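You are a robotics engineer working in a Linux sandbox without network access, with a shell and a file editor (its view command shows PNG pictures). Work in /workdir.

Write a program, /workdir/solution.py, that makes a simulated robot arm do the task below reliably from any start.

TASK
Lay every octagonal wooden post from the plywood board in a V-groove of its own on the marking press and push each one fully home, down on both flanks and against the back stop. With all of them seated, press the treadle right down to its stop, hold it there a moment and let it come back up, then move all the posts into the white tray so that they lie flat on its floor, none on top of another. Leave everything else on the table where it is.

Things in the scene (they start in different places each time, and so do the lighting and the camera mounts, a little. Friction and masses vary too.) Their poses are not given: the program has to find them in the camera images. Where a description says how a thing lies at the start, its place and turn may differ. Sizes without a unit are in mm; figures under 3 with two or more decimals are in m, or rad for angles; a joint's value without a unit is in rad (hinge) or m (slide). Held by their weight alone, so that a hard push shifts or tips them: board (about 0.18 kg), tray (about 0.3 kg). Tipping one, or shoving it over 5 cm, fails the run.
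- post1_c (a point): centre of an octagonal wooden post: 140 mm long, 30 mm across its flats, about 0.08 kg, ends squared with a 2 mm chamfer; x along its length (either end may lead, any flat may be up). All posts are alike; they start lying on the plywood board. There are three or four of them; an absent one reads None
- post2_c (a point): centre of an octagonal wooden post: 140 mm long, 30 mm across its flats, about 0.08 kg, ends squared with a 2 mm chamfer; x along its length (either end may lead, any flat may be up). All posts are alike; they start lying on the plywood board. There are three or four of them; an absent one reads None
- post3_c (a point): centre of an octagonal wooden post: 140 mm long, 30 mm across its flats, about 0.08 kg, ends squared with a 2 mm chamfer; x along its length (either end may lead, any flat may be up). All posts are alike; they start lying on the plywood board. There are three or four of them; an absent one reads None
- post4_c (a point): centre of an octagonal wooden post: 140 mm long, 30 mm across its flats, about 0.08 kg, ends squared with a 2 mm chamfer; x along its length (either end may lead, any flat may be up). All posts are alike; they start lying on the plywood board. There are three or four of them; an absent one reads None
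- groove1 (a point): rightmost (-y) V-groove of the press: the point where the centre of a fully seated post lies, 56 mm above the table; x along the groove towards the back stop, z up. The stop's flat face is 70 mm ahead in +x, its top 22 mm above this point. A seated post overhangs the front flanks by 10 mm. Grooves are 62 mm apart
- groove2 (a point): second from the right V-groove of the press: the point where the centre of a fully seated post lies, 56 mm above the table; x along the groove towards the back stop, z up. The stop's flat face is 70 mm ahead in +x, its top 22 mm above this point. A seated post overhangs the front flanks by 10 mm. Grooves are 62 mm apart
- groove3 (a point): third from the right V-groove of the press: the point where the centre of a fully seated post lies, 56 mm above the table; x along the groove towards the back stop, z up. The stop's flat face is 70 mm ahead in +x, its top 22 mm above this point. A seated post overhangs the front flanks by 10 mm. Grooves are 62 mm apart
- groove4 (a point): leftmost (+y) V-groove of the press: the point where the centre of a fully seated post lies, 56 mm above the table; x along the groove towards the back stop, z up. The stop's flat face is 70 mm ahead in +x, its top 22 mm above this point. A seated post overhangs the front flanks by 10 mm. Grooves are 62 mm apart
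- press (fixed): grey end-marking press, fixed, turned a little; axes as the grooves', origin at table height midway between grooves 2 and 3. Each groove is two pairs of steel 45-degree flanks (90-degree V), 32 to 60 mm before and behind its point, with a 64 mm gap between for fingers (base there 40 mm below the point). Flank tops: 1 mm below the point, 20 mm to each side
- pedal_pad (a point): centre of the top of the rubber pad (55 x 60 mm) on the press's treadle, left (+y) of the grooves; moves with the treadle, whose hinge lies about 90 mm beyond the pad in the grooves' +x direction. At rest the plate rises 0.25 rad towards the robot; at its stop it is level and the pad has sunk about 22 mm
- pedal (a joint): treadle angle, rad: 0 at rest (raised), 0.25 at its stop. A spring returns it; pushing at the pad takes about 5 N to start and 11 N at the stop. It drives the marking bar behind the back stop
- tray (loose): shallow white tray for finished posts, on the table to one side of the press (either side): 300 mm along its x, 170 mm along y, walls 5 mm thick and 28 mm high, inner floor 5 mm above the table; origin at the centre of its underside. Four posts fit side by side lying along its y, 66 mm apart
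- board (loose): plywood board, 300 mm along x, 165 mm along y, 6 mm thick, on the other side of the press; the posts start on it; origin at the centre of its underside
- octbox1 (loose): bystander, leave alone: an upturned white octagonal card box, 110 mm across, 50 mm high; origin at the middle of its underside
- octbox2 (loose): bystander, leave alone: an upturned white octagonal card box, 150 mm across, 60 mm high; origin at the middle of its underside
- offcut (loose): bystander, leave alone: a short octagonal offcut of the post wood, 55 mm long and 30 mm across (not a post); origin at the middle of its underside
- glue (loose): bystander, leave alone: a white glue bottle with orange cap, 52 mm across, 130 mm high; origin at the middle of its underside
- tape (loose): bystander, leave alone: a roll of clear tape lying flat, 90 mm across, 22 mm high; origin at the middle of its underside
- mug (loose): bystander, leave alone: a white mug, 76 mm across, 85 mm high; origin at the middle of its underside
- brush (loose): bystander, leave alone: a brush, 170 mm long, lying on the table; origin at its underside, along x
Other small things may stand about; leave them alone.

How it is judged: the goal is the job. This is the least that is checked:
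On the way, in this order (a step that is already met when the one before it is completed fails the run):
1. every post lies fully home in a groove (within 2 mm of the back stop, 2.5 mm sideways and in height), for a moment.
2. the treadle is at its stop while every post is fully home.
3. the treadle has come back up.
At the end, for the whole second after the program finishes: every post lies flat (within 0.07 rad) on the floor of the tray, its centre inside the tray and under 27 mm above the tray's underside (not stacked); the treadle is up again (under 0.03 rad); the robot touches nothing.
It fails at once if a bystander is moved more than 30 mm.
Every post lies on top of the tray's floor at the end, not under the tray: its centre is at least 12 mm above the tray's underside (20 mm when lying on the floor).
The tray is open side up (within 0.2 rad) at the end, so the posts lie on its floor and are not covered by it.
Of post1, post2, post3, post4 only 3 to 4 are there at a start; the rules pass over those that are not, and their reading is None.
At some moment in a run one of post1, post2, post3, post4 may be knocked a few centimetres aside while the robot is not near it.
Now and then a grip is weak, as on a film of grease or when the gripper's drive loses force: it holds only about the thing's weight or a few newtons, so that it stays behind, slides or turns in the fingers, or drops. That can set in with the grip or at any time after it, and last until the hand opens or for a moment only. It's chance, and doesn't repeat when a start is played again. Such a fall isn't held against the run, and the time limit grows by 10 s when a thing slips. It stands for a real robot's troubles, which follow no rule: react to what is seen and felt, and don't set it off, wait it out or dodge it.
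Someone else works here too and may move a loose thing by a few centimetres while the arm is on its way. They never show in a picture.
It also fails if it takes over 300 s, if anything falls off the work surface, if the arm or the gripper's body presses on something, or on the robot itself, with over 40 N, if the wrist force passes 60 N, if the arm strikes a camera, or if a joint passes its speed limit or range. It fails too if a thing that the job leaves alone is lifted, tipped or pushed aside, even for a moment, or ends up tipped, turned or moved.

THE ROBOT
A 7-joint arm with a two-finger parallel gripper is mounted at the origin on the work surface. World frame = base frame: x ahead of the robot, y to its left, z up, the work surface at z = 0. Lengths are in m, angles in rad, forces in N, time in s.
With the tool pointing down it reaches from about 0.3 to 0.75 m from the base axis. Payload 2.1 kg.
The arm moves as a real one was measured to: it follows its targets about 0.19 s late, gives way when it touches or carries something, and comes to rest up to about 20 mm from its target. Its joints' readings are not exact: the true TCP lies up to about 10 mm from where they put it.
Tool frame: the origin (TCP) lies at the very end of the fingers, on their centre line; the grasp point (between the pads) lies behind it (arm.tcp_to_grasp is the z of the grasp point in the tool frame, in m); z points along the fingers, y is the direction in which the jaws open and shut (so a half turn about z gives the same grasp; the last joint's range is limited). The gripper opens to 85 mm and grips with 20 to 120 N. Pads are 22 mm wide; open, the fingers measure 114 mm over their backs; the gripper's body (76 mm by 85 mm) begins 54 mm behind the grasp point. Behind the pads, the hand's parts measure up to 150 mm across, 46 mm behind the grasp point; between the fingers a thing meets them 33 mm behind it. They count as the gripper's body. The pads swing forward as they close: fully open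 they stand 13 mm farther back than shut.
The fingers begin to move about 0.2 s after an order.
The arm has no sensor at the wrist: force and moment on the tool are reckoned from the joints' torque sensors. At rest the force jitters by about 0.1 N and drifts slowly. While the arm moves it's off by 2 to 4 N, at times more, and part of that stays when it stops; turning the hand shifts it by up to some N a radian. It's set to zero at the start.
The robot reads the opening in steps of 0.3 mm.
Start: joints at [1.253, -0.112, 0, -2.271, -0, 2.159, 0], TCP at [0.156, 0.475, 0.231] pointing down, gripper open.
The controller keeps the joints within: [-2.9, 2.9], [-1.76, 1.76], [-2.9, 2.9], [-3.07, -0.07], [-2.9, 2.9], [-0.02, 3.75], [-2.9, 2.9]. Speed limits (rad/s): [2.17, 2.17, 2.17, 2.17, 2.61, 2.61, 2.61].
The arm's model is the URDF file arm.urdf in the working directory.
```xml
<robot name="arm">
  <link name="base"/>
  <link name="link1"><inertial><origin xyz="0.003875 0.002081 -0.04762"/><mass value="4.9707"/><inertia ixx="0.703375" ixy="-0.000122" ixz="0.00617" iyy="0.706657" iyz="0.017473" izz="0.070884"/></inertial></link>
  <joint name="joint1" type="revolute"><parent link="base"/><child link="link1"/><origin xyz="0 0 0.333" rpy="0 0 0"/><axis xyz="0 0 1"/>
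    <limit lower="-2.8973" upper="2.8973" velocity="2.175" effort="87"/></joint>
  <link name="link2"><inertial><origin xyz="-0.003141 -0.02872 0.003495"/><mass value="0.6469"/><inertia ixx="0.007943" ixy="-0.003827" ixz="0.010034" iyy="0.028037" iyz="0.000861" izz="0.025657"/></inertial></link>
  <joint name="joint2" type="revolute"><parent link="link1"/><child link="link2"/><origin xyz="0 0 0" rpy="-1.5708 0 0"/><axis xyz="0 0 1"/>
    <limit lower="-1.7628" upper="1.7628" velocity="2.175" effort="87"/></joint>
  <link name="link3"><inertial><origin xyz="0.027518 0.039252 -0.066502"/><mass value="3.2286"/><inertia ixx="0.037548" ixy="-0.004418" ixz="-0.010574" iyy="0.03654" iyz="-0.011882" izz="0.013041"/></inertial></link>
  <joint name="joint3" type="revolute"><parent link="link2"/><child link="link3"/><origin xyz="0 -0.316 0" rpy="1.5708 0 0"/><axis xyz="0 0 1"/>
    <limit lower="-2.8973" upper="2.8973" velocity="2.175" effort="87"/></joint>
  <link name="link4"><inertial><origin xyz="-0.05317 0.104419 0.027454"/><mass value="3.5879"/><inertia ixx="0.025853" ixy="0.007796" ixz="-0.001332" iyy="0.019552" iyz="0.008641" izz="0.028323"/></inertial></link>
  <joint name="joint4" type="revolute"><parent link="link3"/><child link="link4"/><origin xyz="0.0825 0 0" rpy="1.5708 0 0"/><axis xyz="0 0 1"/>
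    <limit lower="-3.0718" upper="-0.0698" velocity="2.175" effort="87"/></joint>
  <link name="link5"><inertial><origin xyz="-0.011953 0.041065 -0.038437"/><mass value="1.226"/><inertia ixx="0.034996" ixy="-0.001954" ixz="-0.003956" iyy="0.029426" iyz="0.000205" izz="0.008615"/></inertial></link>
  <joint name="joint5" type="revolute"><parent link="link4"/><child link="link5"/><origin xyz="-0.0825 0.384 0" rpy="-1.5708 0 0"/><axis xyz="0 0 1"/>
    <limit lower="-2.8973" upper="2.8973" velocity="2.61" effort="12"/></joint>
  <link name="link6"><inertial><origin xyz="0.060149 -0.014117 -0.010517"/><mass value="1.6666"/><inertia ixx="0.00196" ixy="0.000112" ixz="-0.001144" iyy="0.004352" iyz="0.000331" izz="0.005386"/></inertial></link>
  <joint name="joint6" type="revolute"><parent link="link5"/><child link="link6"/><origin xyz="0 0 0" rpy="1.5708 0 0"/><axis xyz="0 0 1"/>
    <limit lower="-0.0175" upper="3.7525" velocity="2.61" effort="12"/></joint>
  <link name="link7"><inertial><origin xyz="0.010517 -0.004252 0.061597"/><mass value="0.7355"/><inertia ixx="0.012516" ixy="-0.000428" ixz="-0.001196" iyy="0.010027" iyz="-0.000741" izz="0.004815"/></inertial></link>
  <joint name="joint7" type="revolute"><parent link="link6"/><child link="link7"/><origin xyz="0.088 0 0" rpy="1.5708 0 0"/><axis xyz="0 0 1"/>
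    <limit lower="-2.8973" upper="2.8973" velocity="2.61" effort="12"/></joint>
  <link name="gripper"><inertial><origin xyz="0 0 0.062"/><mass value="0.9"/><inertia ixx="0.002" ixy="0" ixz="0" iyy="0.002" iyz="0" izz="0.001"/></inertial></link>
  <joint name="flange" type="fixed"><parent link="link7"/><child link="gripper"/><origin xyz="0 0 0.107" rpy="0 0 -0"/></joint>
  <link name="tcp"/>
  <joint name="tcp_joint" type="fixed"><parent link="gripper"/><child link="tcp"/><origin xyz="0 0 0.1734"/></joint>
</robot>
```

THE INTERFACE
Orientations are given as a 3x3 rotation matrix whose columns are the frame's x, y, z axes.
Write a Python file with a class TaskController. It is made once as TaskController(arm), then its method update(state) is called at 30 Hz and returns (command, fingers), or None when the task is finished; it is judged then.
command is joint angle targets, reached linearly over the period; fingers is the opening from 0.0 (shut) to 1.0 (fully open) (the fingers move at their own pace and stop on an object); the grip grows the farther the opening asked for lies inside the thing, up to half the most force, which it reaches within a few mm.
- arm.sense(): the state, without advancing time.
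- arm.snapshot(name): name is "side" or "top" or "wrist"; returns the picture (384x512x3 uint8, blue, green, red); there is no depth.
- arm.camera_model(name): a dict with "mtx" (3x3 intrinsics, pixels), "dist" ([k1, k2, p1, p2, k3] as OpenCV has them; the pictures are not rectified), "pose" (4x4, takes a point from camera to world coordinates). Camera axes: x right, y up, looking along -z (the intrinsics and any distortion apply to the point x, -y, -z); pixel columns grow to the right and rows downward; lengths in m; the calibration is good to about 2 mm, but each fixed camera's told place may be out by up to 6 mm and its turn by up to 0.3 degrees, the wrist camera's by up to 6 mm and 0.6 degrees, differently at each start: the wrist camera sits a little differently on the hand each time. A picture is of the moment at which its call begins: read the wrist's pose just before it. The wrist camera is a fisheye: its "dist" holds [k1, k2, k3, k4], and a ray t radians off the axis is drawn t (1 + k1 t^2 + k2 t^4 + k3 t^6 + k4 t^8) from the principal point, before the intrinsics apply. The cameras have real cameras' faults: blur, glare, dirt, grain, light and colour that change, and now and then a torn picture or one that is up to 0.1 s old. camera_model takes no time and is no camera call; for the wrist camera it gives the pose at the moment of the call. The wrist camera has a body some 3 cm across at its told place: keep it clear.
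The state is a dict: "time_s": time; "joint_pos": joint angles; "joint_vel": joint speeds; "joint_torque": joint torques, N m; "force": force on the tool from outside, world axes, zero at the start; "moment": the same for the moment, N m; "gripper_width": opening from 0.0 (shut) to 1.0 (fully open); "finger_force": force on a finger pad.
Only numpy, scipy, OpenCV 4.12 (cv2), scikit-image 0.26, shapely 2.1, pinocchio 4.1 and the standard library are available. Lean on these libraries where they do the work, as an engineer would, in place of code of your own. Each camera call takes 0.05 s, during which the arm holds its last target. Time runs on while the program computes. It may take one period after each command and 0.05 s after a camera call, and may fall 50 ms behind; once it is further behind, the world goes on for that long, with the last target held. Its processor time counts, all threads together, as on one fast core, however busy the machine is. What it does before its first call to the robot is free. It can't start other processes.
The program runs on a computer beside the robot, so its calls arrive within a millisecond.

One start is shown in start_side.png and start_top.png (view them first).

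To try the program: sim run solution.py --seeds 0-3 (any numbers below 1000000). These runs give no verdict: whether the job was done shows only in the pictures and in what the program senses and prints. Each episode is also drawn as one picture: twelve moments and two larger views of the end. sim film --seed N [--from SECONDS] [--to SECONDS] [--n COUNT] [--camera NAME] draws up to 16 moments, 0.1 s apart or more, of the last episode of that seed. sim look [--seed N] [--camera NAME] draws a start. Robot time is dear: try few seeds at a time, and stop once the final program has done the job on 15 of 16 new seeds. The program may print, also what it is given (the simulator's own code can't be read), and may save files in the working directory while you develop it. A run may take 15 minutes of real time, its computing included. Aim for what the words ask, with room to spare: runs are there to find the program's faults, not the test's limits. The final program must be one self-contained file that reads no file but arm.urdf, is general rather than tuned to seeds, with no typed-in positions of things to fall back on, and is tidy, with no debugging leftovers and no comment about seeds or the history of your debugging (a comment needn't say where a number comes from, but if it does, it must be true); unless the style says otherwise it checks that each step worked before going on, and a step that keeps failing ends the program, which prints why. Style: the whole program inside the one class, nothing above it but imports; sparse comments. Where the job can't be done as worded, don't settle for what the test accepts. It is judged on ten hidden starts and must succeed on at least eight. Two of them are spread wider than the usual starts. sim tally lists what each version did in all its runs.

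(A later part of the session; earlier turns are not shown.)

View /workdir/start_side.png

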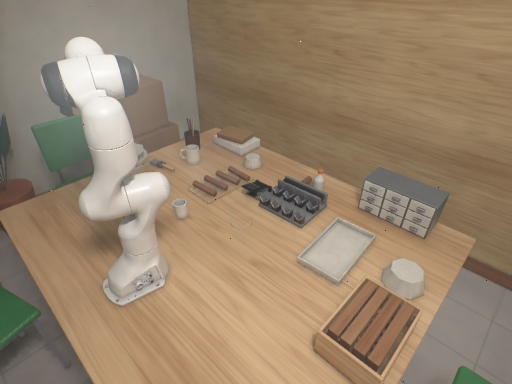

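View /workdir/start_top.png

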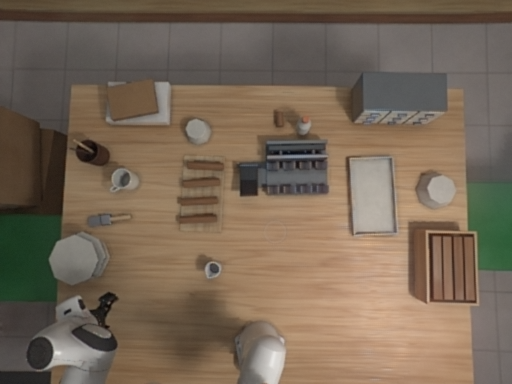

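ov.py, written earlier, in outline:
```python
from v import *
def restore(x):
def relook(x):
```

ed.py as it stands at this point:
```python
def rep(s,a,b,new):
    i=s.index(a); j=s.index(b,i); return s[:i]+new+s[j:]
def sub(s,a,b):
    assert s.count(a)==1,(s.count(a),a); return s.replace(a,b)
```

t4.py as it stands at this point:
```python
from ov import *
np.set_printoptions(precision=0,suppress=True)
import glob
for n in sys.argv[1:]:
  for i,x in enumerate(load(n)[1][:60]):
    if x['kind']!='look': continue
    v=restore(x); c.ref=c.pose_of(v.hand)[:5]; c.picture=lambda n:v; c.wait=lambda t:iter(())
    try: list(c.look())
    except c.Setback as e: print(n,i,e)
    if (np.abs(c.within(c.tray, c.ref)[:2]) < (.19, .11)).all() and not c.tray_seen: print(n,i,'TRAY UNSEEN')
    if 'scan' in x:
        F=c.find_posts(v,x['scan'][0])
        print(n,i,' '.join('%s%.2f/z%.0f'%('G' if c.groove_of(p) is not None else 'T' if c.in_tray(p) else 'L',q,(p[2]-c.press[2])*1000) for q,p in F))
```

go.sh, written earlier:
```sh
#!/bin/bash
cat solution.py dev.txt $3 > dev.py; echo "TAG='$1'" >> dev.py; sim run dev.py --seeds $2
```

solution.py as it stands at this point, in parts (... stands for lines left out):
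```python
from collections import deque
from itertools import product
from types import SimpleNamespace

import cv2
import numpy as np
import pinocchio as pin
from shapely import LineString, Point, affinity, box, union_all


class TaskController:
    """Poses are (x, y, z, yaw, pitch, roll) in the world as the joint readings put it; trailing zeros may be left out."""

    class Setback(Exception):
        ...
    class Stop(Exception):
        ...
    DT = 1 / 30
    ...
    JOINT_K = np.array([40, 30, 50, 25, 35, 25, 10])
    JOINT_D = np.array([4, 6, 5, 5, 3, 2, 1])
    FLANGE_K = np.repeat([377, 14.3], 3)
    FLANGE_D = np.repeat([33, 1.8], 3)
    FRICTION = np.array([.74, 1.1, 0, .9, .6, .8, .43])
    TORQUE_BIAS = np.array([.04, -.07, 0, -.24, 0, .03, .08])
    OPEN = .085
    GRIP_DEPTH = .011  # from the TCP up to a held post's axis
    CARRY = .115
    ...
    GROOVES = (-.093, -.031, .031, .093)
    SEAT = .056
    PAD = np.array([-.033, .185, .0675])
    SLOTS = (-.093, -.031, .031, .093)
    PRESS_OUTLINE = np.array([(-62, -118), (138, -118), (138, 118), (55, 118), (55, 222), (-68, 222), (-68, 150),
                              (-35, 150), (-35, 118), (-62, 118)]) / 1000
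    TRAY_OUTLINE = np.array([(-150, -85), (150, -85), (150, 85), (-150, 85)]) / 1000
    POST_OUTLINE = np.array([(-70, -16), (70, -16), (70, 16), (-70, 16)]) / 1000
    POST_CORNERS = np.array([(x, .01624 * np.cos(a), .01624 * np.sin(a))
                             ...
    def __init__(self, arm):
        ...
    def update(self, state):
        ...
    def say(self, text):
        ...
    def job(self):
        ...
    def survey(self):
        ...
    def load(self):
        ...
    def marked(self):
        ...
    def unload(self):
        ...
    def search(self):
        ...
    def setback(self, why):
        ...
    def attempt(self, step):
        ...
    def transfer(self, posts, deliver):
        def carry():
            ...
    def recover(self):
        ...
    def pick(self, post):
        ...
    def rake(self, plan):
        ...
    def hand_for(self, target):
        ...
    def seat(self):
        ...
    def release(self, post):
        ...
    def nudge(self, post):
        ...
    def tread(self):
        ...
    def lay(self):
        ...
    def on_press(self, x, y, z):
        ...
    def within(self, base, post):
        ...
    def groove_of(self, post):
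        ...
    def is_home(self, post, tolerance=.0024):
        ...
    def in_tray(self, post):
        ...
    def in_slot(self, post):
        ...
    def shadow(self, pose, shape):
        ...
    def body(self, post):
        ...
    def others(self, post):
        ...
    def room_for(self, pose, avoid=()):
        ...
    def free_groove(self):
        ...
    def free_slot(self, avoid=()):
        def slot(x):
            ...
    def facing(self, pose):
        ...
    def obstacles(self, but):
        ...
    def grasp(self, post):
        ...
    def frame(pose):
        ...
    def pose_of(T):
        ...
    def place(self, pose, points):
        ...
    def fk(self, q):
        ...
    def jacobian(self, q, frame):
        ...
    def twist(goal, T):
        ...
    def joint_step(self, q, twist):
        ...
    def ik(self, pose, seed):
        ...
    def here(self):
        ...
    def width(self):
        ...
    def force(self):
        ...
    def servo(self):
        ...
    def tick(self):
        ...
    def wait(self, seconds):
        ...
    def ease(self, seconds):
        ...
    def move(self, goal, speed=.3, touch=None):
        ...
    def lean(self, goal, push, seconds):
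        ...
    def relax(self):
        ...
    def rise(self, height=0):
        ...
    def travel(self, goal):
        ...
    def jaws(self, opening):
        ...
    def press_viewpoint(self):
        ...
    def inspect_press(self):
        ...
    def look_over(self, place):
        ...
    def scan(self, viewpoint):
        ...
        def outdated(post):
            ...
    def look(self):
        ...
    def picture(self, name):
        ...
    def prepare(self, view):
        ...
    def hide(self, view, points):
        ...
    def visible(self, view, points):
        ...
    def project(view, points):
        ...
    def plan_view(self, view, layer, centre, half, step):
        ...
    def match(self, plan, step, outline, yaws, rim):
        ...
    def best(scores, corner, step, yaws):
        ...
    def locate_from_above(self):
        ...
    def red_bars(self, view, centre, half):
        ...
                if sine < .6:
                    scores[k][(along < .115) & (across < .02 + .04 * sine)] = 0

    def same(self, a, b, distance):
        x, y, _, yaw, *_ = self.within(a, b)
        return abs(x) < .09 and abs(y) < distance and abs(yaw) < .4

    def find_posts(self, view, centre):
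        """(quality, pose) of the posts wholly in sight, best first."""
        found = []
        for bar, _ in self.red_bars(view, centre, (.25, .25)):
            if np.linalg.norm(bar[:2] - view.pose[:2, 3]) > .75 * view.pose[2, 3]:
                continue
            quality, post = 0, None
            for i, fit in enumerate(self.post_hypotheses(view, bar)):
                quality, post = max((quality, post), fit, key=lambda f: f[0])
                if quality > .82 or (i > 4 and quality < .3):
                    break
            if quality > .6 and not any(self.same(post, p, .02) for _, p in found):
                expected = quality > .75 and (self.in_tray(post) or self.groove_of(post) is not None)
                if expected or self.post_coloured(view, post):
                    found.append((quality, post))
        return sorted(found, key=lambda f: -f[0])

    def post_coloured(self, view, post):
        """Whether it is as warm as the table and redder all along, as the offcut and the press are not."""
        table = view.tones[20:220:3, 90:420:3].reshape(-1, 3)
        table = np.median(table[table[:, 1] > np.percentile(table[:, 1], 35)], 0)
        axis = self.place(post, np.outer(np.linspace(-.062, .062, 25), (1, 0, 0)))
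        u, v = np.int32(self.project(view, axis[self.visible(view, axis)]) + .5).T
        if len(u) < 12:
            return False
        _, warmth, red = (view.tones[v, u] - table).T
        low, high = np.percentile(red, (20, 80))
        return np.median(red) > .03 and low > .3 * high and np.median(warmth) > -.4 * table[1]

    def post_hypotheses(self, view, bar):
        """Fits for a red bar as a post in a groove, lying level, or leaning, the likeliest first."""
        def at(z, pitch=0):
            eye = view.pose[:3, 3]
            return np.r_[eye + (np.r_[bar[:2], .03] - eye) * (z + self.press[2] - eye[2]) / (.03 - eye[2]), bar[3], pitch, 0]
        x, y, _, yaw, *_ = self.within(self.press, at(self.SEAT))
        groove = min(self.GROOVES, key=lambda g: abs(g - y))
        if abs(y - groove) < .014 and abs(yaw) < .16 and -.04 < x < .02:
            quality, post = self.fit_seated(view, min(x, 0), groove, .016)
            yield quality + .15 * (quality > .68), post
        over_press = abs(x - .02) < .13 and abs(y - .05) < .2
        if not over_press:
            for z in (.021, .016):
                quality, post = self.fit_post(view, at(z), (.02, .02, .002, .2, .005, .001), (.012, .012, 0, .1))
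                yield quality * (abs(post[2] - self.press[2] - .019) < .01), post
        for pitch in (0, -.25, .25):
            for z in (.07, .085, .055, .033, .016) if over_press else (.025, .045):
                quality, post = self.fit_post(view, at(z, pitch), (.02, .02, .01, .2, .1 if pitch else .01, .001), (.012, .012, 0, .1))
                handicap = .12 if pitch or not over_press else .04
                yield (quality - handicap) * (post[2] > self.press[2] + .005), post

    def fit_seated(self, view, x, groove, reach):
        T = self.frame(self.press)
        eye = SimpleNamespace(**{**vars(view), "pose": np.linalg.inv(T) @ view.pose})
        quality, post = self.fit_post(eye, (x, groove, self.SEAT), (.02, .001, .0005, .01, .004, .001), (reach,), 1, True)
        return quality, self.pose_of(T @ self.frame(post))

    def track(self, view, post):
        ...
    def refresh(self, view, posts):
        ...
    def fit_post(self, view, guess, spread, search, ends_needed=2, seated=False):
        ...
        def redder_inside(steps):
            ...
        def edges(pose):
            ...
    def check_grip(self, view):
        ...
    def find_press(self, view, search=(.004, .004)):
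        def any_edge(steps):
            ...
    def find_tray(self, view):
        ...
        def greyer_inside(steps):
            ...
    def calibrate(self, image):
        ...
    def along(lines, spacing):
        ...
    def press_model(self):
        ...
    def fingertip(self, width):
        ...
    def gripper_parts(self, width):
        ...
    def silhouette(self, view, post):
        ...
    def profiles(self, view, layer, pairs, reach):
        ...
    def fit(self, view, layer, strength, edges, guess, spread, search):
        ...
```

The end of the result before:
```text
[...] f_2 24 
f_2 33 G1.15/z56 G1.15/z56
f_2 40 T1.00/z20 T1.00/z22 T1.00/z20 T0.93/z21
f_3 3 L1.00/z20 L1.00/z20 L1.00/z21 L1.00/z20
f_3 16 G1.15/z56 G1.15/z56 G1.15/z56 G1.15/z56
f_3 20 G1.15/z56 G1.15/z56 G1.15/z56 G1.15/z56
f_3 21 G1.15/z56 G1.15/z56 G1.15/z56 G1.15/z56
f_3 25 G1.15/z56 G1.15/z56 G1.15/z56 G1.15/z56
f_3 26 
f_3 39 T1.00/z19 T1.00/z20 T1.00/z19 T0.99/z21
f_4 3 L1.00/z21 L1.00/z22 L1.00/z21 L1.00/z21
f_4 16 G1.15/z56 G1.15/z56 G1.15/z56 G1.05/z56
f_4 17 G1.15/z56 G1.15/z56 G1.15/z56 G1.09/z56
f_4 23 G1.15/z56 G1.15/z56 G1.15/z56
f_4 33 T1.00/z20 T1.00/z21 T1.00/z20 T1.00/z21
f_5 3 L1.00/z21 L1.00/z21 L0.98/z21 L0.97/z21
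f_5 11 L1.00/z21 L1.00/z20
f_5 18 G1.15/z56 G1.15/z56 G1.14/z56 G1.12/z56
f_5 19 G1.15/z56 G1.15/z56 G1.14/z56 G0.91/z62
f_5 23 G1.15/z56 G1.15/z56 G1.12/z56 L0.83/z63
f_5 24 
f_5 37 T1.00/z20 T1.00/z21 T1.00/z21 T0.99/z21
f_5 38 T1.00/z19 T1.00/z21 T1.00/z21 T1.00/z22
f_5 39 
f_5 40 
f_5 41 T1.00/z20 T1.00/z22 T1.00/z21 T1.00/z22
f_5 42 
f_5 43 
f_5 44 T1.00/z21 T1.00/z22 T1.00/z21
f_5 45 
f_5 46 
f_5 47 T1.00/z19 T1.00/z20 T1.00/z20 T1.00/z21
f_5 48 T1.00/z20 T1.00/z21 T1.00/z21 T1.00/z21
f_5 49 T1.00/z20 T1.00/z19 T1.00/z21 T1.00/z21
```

```bash
cd /workdir; python3 - <<'E'
from ov import *
np.set_printoptions(precision=1,suppress=True)
sh=load('f_5')[1]; ims=[]
f=c.fit
for i in (19,23):
    x=sh[i]; v=restore(x); c.find_press(v)
    for g in c.GROOVES:
        q,p=c.fit_seated(v,0,g,.016); print(i,g,q,c.within(c.press,p)*1000)
    for b,s in c.red_bars(v,x['scan'][0],(.25,.25)):
        h=c.post_hypotheses(v,b); print(s,[(round(q,2),c.within(c.press,p)[:4]*1000) for (q,p),_ in zip(h,range(2))])
    ims+=panel(x,i,z=3.5,box=(130,380,60,240))
sheet(ims,2)
E
```

View /workdir/m.png

```text
19 -0.093 0.9725 [ -0.5 -93.6  56.1  -2.9  -0.4  -0. ]
19 -0.031 1.0 [ -0.3 -31.3  56.   -3.2  -0.2  -0. ]
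19 0.031 1.0 [-0.1 31.1 56.  -2.   0.  -0. ]
19 0.093 0.9862500000000001 [ 0.  93.4 56.  -0.3 -0.1  0. ]
0.053341214 [(np.float64(1.14), array([ 0. , 93.4, 56. , -0.3])), (np.float64(0.92), array([ 0.9, 92.8, 59.1, 10.3]))]
0.03998214 [(np.float64(1.15), array([-0.1, 31.1, 56. , -2. ])), (np.float64(0.56), array([13.8, 31.3, 63.8, -1.7]))]
0.034362294 [(np.float64(1.15), array([ -0.3, -31.3,  56. ,  -3.2])), (np.float64(0.79), array([  1.1, -30.2,  60.5, -10.2]))]
0.030307157 [(np.float64(0.91), array([  1. , -90.5,  61.7, -15.5])), (np.float64(0.64), array([  4.7, -83.4,  73.9, -20.2]))]
0.024325129 [(np.float64(0.51), array([ -48.5,  -55.9,   67.7, 1419.8])), (np.float64(0.4), array([ -50.4,  -44.2,   81.8, 1545.9]))]
0.021852743 [(np.float64(0.55), array([   56.4,   -53.4,    68.7, -1566.1])), (np.float64(0.48), array([   50.3,   -52.5,    84.1, -1568.5]))]
0.021845447 [(np.float64(0.58), array([  55.5,   67.3,   69.8, 1570.4])), (np.float64(0.57), array([  50.3,   61.6,   82.9, 1570.2]))]
23 -0.093 1.0 [ -0.2 -93.5  56.1  -1.6  -0.2   0. ]
23 -0.031 0.9725 [ -0.2 -31.2  56.   -1.   -0.2  -0. ]
23 0.031 1.0 [-0.3 31.1 56.  -0.1 -0.  -0. ]
23 0.093 1.0 [ 0.3 93.3 56.  -0.2 -0.1 -0. ]
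0.051316425 [(np.float64(1.15), array([ 0.2, 93.3, 56. , -0.2])), (np.float64(0.84), array([ 1.3, 92.8, 59.9, 15. ]))]
0.038957763 [(np.float64(1.15), array([-0.3, 31.1, 56. , -0.1])), (np.float64(0.54), array([13.5, 31.3, 62.4, -3.4]))]
0.033969283 [(np.float64(1.12), array([ -0.2, -31.2,  56. ,  -1. ])), (np.float64(0.8), array([  0.9, -30.2,  59.5, -14.6]))]
0.029847668 [(np.float64(-0.04), array([ 25.4, -79.6,  74.8,  51.8])), (np.float64(-0.04), array([ 27.7, -71.3,  89.7,  11.2]))]
0.020841096 [(np.float64(0.54), array([   55.3,    58.8,    70.3, -1565.1])), (np.float64(0.38), array([   50.6,    51.6,    82.6, -1565.7]))]
0.020809771 [(np.float64(0.58), array([   56.8,   -54. ,    67.7, -1565.6])), (np.float64(0.58), array([   48.9,   -38. ,    87.6, -1568.3]))]
0.02073353 [(np.float64(0.38), array([ -53.8,  -53.2,   69.3, 1552.6])), (np.float64(0.47), array([ -51.5,  -46.9,   77.7, 1548.9]))]
```

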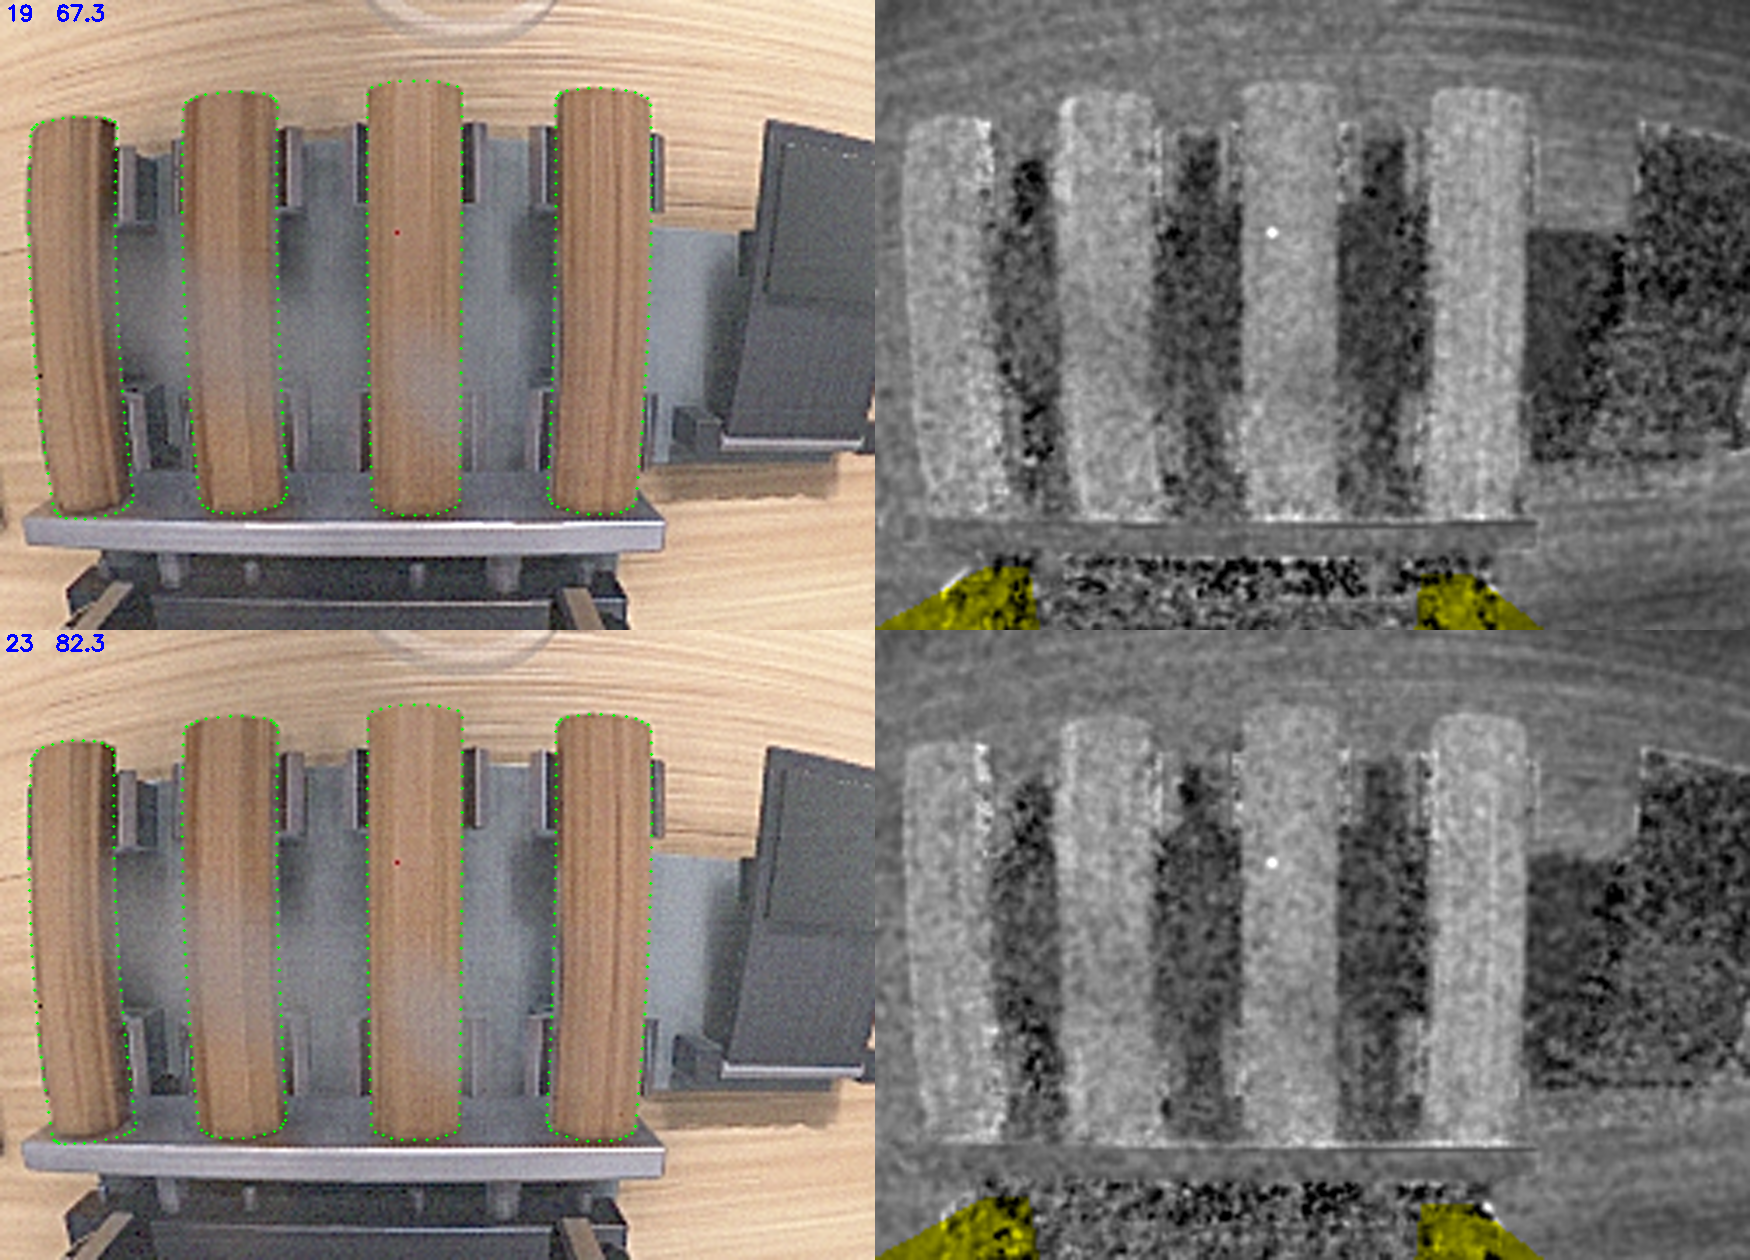

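```bash
cd /workdir; python3 - <<'E'
from ed import *
s=open('solution.py').read()
s=rep(s,"    def find_posts","    def fit_seated",'''    def find_posts(self, view, centre):
        """(quality, pose) of the posts in sight, best first."""
        def below(pose):
            return np.linalg.norm(pose[:2] - view.pose[:2, 3]) < .75 * view.pose[2, 3]
        found = []
        for groove in self.GROOVES:
            if below(self.on_press(0, groove, 0)):
                quality, post = max((self.fit_seated(view, x, groove, .012) for x in (-.005, -.025)), key=lambda f: f[0])
                if quality > .7 and self.groove_of(post) is not None and self.post_coloured(view, post, False):
                    found.append((quality + .15, post))
        for bar, _ in self.red_bars(view, centre, (.25, .25)):
            quality, post = 0, None
            for i, fit in enumerate(self.post_hypotheses(view, bar) if below(bar) else ()):
                quality, post = max((quality, post), fit, key=lambda f: f[0])
                if quality > .82 or (i > 4 and quality < .3) or any(self.same(fit[1], p, .02) for _, p in found):
                    break
            if (quality > .6 and not any(self.same(post, p, .02) for _, p in found)
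                    and self.post_coloured(view, post, quality < .8 or not self.in_tray(post))):
                found.append((quality, post))
        return sorted(found, key=lambda f: -f[0])

    def post_coloured(self, view, post, strict):
        """Whether it is about as warm as the table and, if strict, redder all along, as the offcut is not."""
        table = view.tones[20:220:3, 90:420:3].reshape(-1, 3)
        table = np.median(table[table[:, 1] > np.percentile(table[:, 1], 35)], 0)
        axis = self.place(post, np.outer(np.linspace(-.062, .062, 25), (1, 0, 0)))
        u, v = np.int32(self.project(view, axis[self.visible(view, axis)]) + .5).T
        if len(u) < 12:
            return False
        _, warmth, red = (cv2.blur(view.tones, (5, 5))[v, u] - table).T
        low, middle, high = np.percentile(red, (20, 50, 80))
        return np.percentile(warmth, 35) > -.4 * table[1] and (not strict or (middle > .03 and low > .3 * high))

    def post_hypotheses(self, view, bar):
        """Fits for a red bar as a post that lies on the bench, lies higher, or leans, the likeliest first."""
        def at(z, pitch=0):
            eye = view.pose[:3, 3]
            return np.r_[eye + (np.r_[bar[:2], .03] - eye) * (z + self.press[2] - eye[2]) / (.03 - eye[2]), bar[3], pitch, 0]
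        x, y, *_ = self.within(self.press, at(self.SEAT))
        over_press, search = abs(x - .02) < .13 and abs(y - .05) < .2, (.012, .012, 0, .1)
        for z in (.021, .016):
            quality, post = self.fit_post(view, at(z), (.02, .02, .002, .2, .005, .001), search)
            if not over_press or self.body(post).distance(self.shadow(self.press, Polygon(self.PRESS_OUTLINE))) > 0:
                yield quality * (abs(post[2] - self.press[2] - .019) < .01), post
        for pitch in (0, -.25, .25):
            for z in (.07, .085, .055, .033) if over_press else (.025, .045):
                quality, post = self.fit_post(view, at(z, pitch), (.02, .02, .01, .2, .1 if pitch else .01, .001), search)
                handicap = .12 if pitch or not over_press else .04
                yield (quality - handicap) * (post[2] > self.press[2] + .005), post

''')
s=sub(s,"from shapely import LineString, Point, affinity, box, union_all","from shapely import LineString, Polygon, affinity, box")
open('solution.py','w').write(s)
E
python3 t4.py e_0 e_1 f_0 f_1 f_2 f_3 f_4 f_5 2>&1 | grep -v -E '^\S+ \S+( [GTL](1\.[01].|0\.9.)/z(56|19|20|21|22)){4}$'
cat > drop.txt <<'E'

Base2=TaskController
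class TaskController(Base2):
    def __init__(s,arm):
        super().__init__(arm); s.rng=np.random.default_rng(int(s.arm.camera_model('top')['pose'][0,3]*1e7)%100000+int(TAG[-1],36)); s.n=0; s.when=None; s.was=False; s.until=0
        s.plan={int(s.rng.integers(1,5)):s.rng.uniform(1.5,3.1), int(s.rng.integers(6,10)):s.rng.uniform(1.3,2.9)}
    def update(s,st):
        r=super().update(st); t=st['time_s']
        if r is None: return r
        if s.holding and not s.was:
            s.n+=1
            if s.n in s.plan: s.when=t+s.plan[s.n]
        s.was=s.holding
        if s.when and t>s.when: s.when=None; s.until=t+.2; s.say('TEST drop at %s'%(s.ref*1000))
        return r[0],(.43 if t<s.until else r[1])
E
./go.sh g 10-13 drop.txt
```

```text
f_1 30 T1.00/z21 T1.00/z20 T0.96/z21 T0.90/z18
f_2 24 
f_2 33 G1.15/z56 G1.15/z56
f_3 26 
f_4 23 G1.15/z56 G1.15/z56 G1.15/z56
f_5 11 L1.00/z21 L1.00/z20
f_5 24 
f_5 39 
f_5 40 
f_5 42 
f_5 43 
f_5 44 T1.00/z21 T1.00/z22 T1.00/z21
f_5 45 
f_5 46 
seed 10: ran (96.05 s, 2.8 s of it while the program computed)
  peaks (forces smoothed over 0.04 s; joint_speed as a share of its limit): {'wrist_N': 29.47, 'joint_speed': 0.56}; upsets: ['post2 knocked at 22.3 s']
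  printed:
      5.7 s  3 posts found
     12.6 s  TEST drop at [ 530.1 -159.1  116.3    4.7   -0. ]
     13.2 s  the post slipped from the fingers
     30.5 s  the post is not where it was
     44.7 s  nudge [ -8.9 -93.2  56.   -1.   -0.1  -0. ]
     57.8 s  treadle down 21.7 mm under 29.1 N, the last 7 N moved it 0.2 mm
     94.1 s  done: 3 posts marked and in the tray
    saved g_0
seed 11: ran (202.03 s, 2.55 s of it while the program computed)
  peaks (forces smoothed over 0.04 s; joint_speed as a share of its limit): {'wrist_N': 28.49, 'joint_speed': 0.51}; upsets: ['post3 knocked at 29.8 s']
  printed:
      5.4 s  4 posts found
     36.1 s  TEST drop at [ 561.3   12.8   97.2 -172.1   -0. ]
     36.7 s  the post slipped from the fingers
     52.1 s  nudge [ -8.6 -32.   56.1  -6.7  -0.4  -0. ]
     65.0 s  treadle down 22.8 mm under 26.6 N, the last 7 N moved it 0.3 mm
     98.3 s  TEST drop at [579.2 171.8 116.9 317.5  -0.8]
     98.8 s  the post slipped from the fingers
    116.9 s  the fingers met something on the way down
    127.0 s  the fingers met something on the way down
    137.1 s  the fingers met something on the way down
    147.4 s  the fingers met something on the way down
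    157.9 s  the fingers met something on the way down
    168.4 s  the fingers met something on the way down
    178.9 s  the fingers met something on the way down
    199.8 s  done: 4 posts marked and in the tray
    saved g_3
seed 12: ran (118.26 s, 1.82 s of it while the program computed)
  peaks (forces smoothed over 0.04 s; joint_speed as a share of its limit): {'wrist_N': 28.7, 'joint_speed': 0.51}; upsets: ['post2 knocked at 16.7 s']
  printed:
      6.3 s  4 posts found
     25.1 s  TEST drop at [ 583.2 -159.8  115.3  206.4   -0. ]
     25.6 s  the post slipped from the fingers
     30.4 s  the post is not where it was
     56.6 s  nudge [ -6.1 -31.5  56.   -2.8  -0.2  -0. ]
     69.1 s  treadle down 22.6 mm under 27.1 N, the last 7 N moved it 0.2 mm
    113.0 s  TEST drop at [ 592.6 -271.7  116.6 -451.    -0.3]
    113.5 s  the post slipped from the fingers
    116.3 s  done: 4 posts marked and in the tray
    saved g_1
seed 13: ran (147.53 s, 5.37 s of it while the program computed)
  peaks (forces smoothed over 0.04 s; joint_speed as a share of its limit): {'wrist_N': 28.33, 'joint_speed': 0.57}; upsets: ['tray was moved 32 mm at 28.7 s', 'post1 knocked at 86.6 s']
  printed:
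      5.8 s  3 posts found
     10.9 s  the post slipped from the fingers
     18.8 s  the post slipped from the fingers
     28.6 s  TEST drop at [ 500.7 -132.3  116.8  -47.5    0. ]
     29.1 s  the post slipped from the fingers
     56.9 s  nudge [ -7.3 -93.1  56.   -1.2  -0.2   0. ]
     69.7 s  treadle down 23.6 mm under 28.0 N, the last 7 N moved it 0.2 mm
    101.8 s  TEST drop at [ 478.7 -254.7  116.5 -637.3   -0.4]
    102.3 s  the post slipped from the fingers
    106.0 s  the post is not where it was
    110.0 s  the post is not where it was
    113.9 s  the post is not where it was
    117.9 s  the post is not where it was
    121.9 s  the post is not where it was
    125.8 s  the post is not where it was
    129.8 s  the post is not where it was
    133.8 s  the post is not where it was
    137.7 s  the post is not where it was
    141.7 s  the post is not where it was
    145.7 s  the post is not where it was
    145.7 s  stopped: too many setbacks, the last: the post is not where it was
    saved g_2
seed 10 drawn, picture: /workdir/pics/film_23_10.png
seed 11 drawn, picture: /workdir/pics/film_23_11.png
seed 12 drawn, picture: /workdir/pics/film_23_12.png
seed 13 drawn, picture: /workdir/pics/film_23_13.png
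4 run
```

```bash
cd /workdir; awk '/^ *[0-9]/ && $1>98 && $1<130' d/g_3.txt | cut -c1-120; awk '$1>178' d/g_3.txt | cut -c1-120; echo; awk '$1>100 && $1<112' d/g_2.txt | cut -c1-120; python3 - <<'E'
from ov import *
ims=[]
for n,ts in (('g_3',(100,113,179.5,183)),('g_2',(103,105.5,30)),('g_0',(14,)),('g_1',(115,))):
    sh=load(n)[1]
    for t in ts:
        i=[i for i,x in enumerate(sh) if x['t']>t and x['kind']=='look'][0]; ims+=panel(sh[i],i,red=False,z=1.6)
sheet(ims,3)
E
```

View /workdir/m.png

```text
 98.3 SAY TEST drop at [579.2 171.8 116.9 317.5  -0.8]
 98.8 SAY the post slipped from the fingers
100.3 look#29 at [ 579.7  390.8  170.  1570.8    0. ] press [ 572.6   42.3    1.9 -172.4   -1.     8.2] tray [550.  420.
100.3       loose [ 741.8  162.9   21.7 2011.    -0.9] q 1.00
100.3       tray [ -30.7    3.    18.5 1570.6    1. ] q 1.00
103.3 look#30 at [ 567.9   10.9   93.7 -174.6   -1.2] press [ 574.2   41.4    2.4 -171.8   -1.8    5.8] tray [550.  420.
103.3       groove [ 0.7 -0.1  0.  -0.4 -0.1]
108.8 look#32 at [ 580.4  420.1   66.8 1540.4    0. ] press [ 574.2   41.4    2.4 -171.8   -1.8    5.8] tray [549.3 421.
108.8       tray [  -31.      1.5    18.3 -1570.6    -0.2]
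115.7 look#33 at [  737.1   174.     95.4 -1130.6     0.9] press [ 574.2   41.4    2.4 -171.8   -1.8    5.8] tray [549.3
115.7       loose [ 750.7  163.    21.3 2017.5   -2.3]
116.9 SAY the fingers met something on the way down
121.3 look#34 at [ 728.9  215.1  170.  1387.2    0. ] press [ 574.2   41.4    2.4 -171.8   -1.8    5.8] tray [549.3 421.
121.3       loose [ 747.3  164.6   21.6 2009.1    0.1] q 0.98
125.8 look#35 at [  742.2   175.5    95.4 -1132.5    -0.1] press [ 574.2   41.4    2.4 -171.8   -1.8    5.8] tray [549.3
125.8       loose [ 750.4  163.5   20.9 2017.6   -1.8]
127.0 SAY the fingers met something on the way down
178.9 SAY the fingers met something on the way down
183.5 look#46 at [ 728.8  215.7  170.  1391.5    0. ] press [ 574.2   41.4    2.4 -171.8   -1.8    5.8] tray [549.3 421.
183.5       loose [ 747.2  164.5   21.8 2009.2    0. ] q 0.99
188.0 look#47 at [  742.1   175.3    95.4 -1132.4    -0. ] press [ 574.2   41.4    2.4 -171.8   -1.8    5.8] tray [549.3
188.0       loose [ 750.5  163.5   21.1 2016.4   -2.4]
195.8 look#49 at [ 641.9  407.9   68.1 1540.8    0. ] press [ 574.2   41.4    2.4 -171.8   -1.8    5.8] tray [549.1 422.
195.8       tray [   30.8     3.1    19.4 -1558.8     0.9]
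199.8 look#50 at [ 549.1  472.8  170.  1570.8    0. ] press [ 574.2   41.4    2.4 -171.8   -1.8    5.8] tray [547.6 421.
199.8       tray [   31.8    -0.     19.8 -1570.6    -0.1] q 1.00
199.8       tray [  94.    -0.2   20.8 1569.3    0. ] q 1.00
199.8       tray [  -92.3     0.5    19.5 -1569.6    -0.1] q 1.00
199.8       tray [  -30.3     0.4    20.6 -1570.2     0.1] q 1.00
199.8 SAY done: 4 posts marked and in the tray

101.8 SAY TEST drop at [ 478.7 -254.7  116.5 -637.3   -0.4]
102.3 SAY the post slipped from the fingers
103.8 look#29 at [  436.6  -413.9   170.  -1570.8     0. ] press [ 516.6  -87.2    1.5 -100.9   -0.6    3.3] tray [ 397.
103.8       tray [  -87.6    10.     19.7 -1556.5     0.8] q 1.00
103.8       loose [ 396.3 -344.3   32.5 1993.6   -2.6] q 0.83
103.8       tray [  -31.9    -1.5    16.1 -1498.6     0.5] q 0.75
106.0 look#30 at [  416.4  -379.     68.4 -1148.      2.6] press [ 516.6  -87.2    1.5 -100.9   -0.6    3.3] tray [ 396.
106.0       tray [  -88.4    10.     19.7 -1550.4    -2.9]
106.0       tray [  -32.4    -1.5    15.6 -1499.3    -0.2]
106.0 SAY the post is not where it was
107.8 look#31 at [  416.4  -429.    170.  -1570.8     0. ] press [ 516.6  -87.2    1.5 -100.9   -0.6    3.3] tray [ 397.
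107.8       tray [  -88.      9.8    19.2 -1553.3     0.6] q 1.00
107.8       loose [ 396.5 -344.9   33.2 1977.4   -2.2] q 0.84
107.8       tray [  -31.7    -1.2    16.  -1499.4     0.4] q 0.76
110.0 look#32 at [  416.2  -380.     69.2 -1164.2     2.2] press [ 516.6  -87.2    1.5 -100.9   -0.6    3.3] tray [ 396.
110.0       tray [  -88.7     9.9    19.4 -1549.3    -3.4]
110.0       tray [  -32.4    -1.6    15.6 -1500.     -0.2]
110.0 SAY the post is not where it was
111.7 look#33 at [  416.2  -430.    170.  -1570.8     0. ] press [ 516.6  -87.2    1.5 -100.9   -0.6    3.3] tray [ 397.
111.7       tray [  -87.8     9.7    19.7 -1554.9     0.6] q 0.99
111.7       loose [ 396.5 -344.9   33.5 1976.8   -2.3] q 0.84
111.7       tray [  -30.6    -0.7    20.  -1502.5     0.6] q 0.74
```

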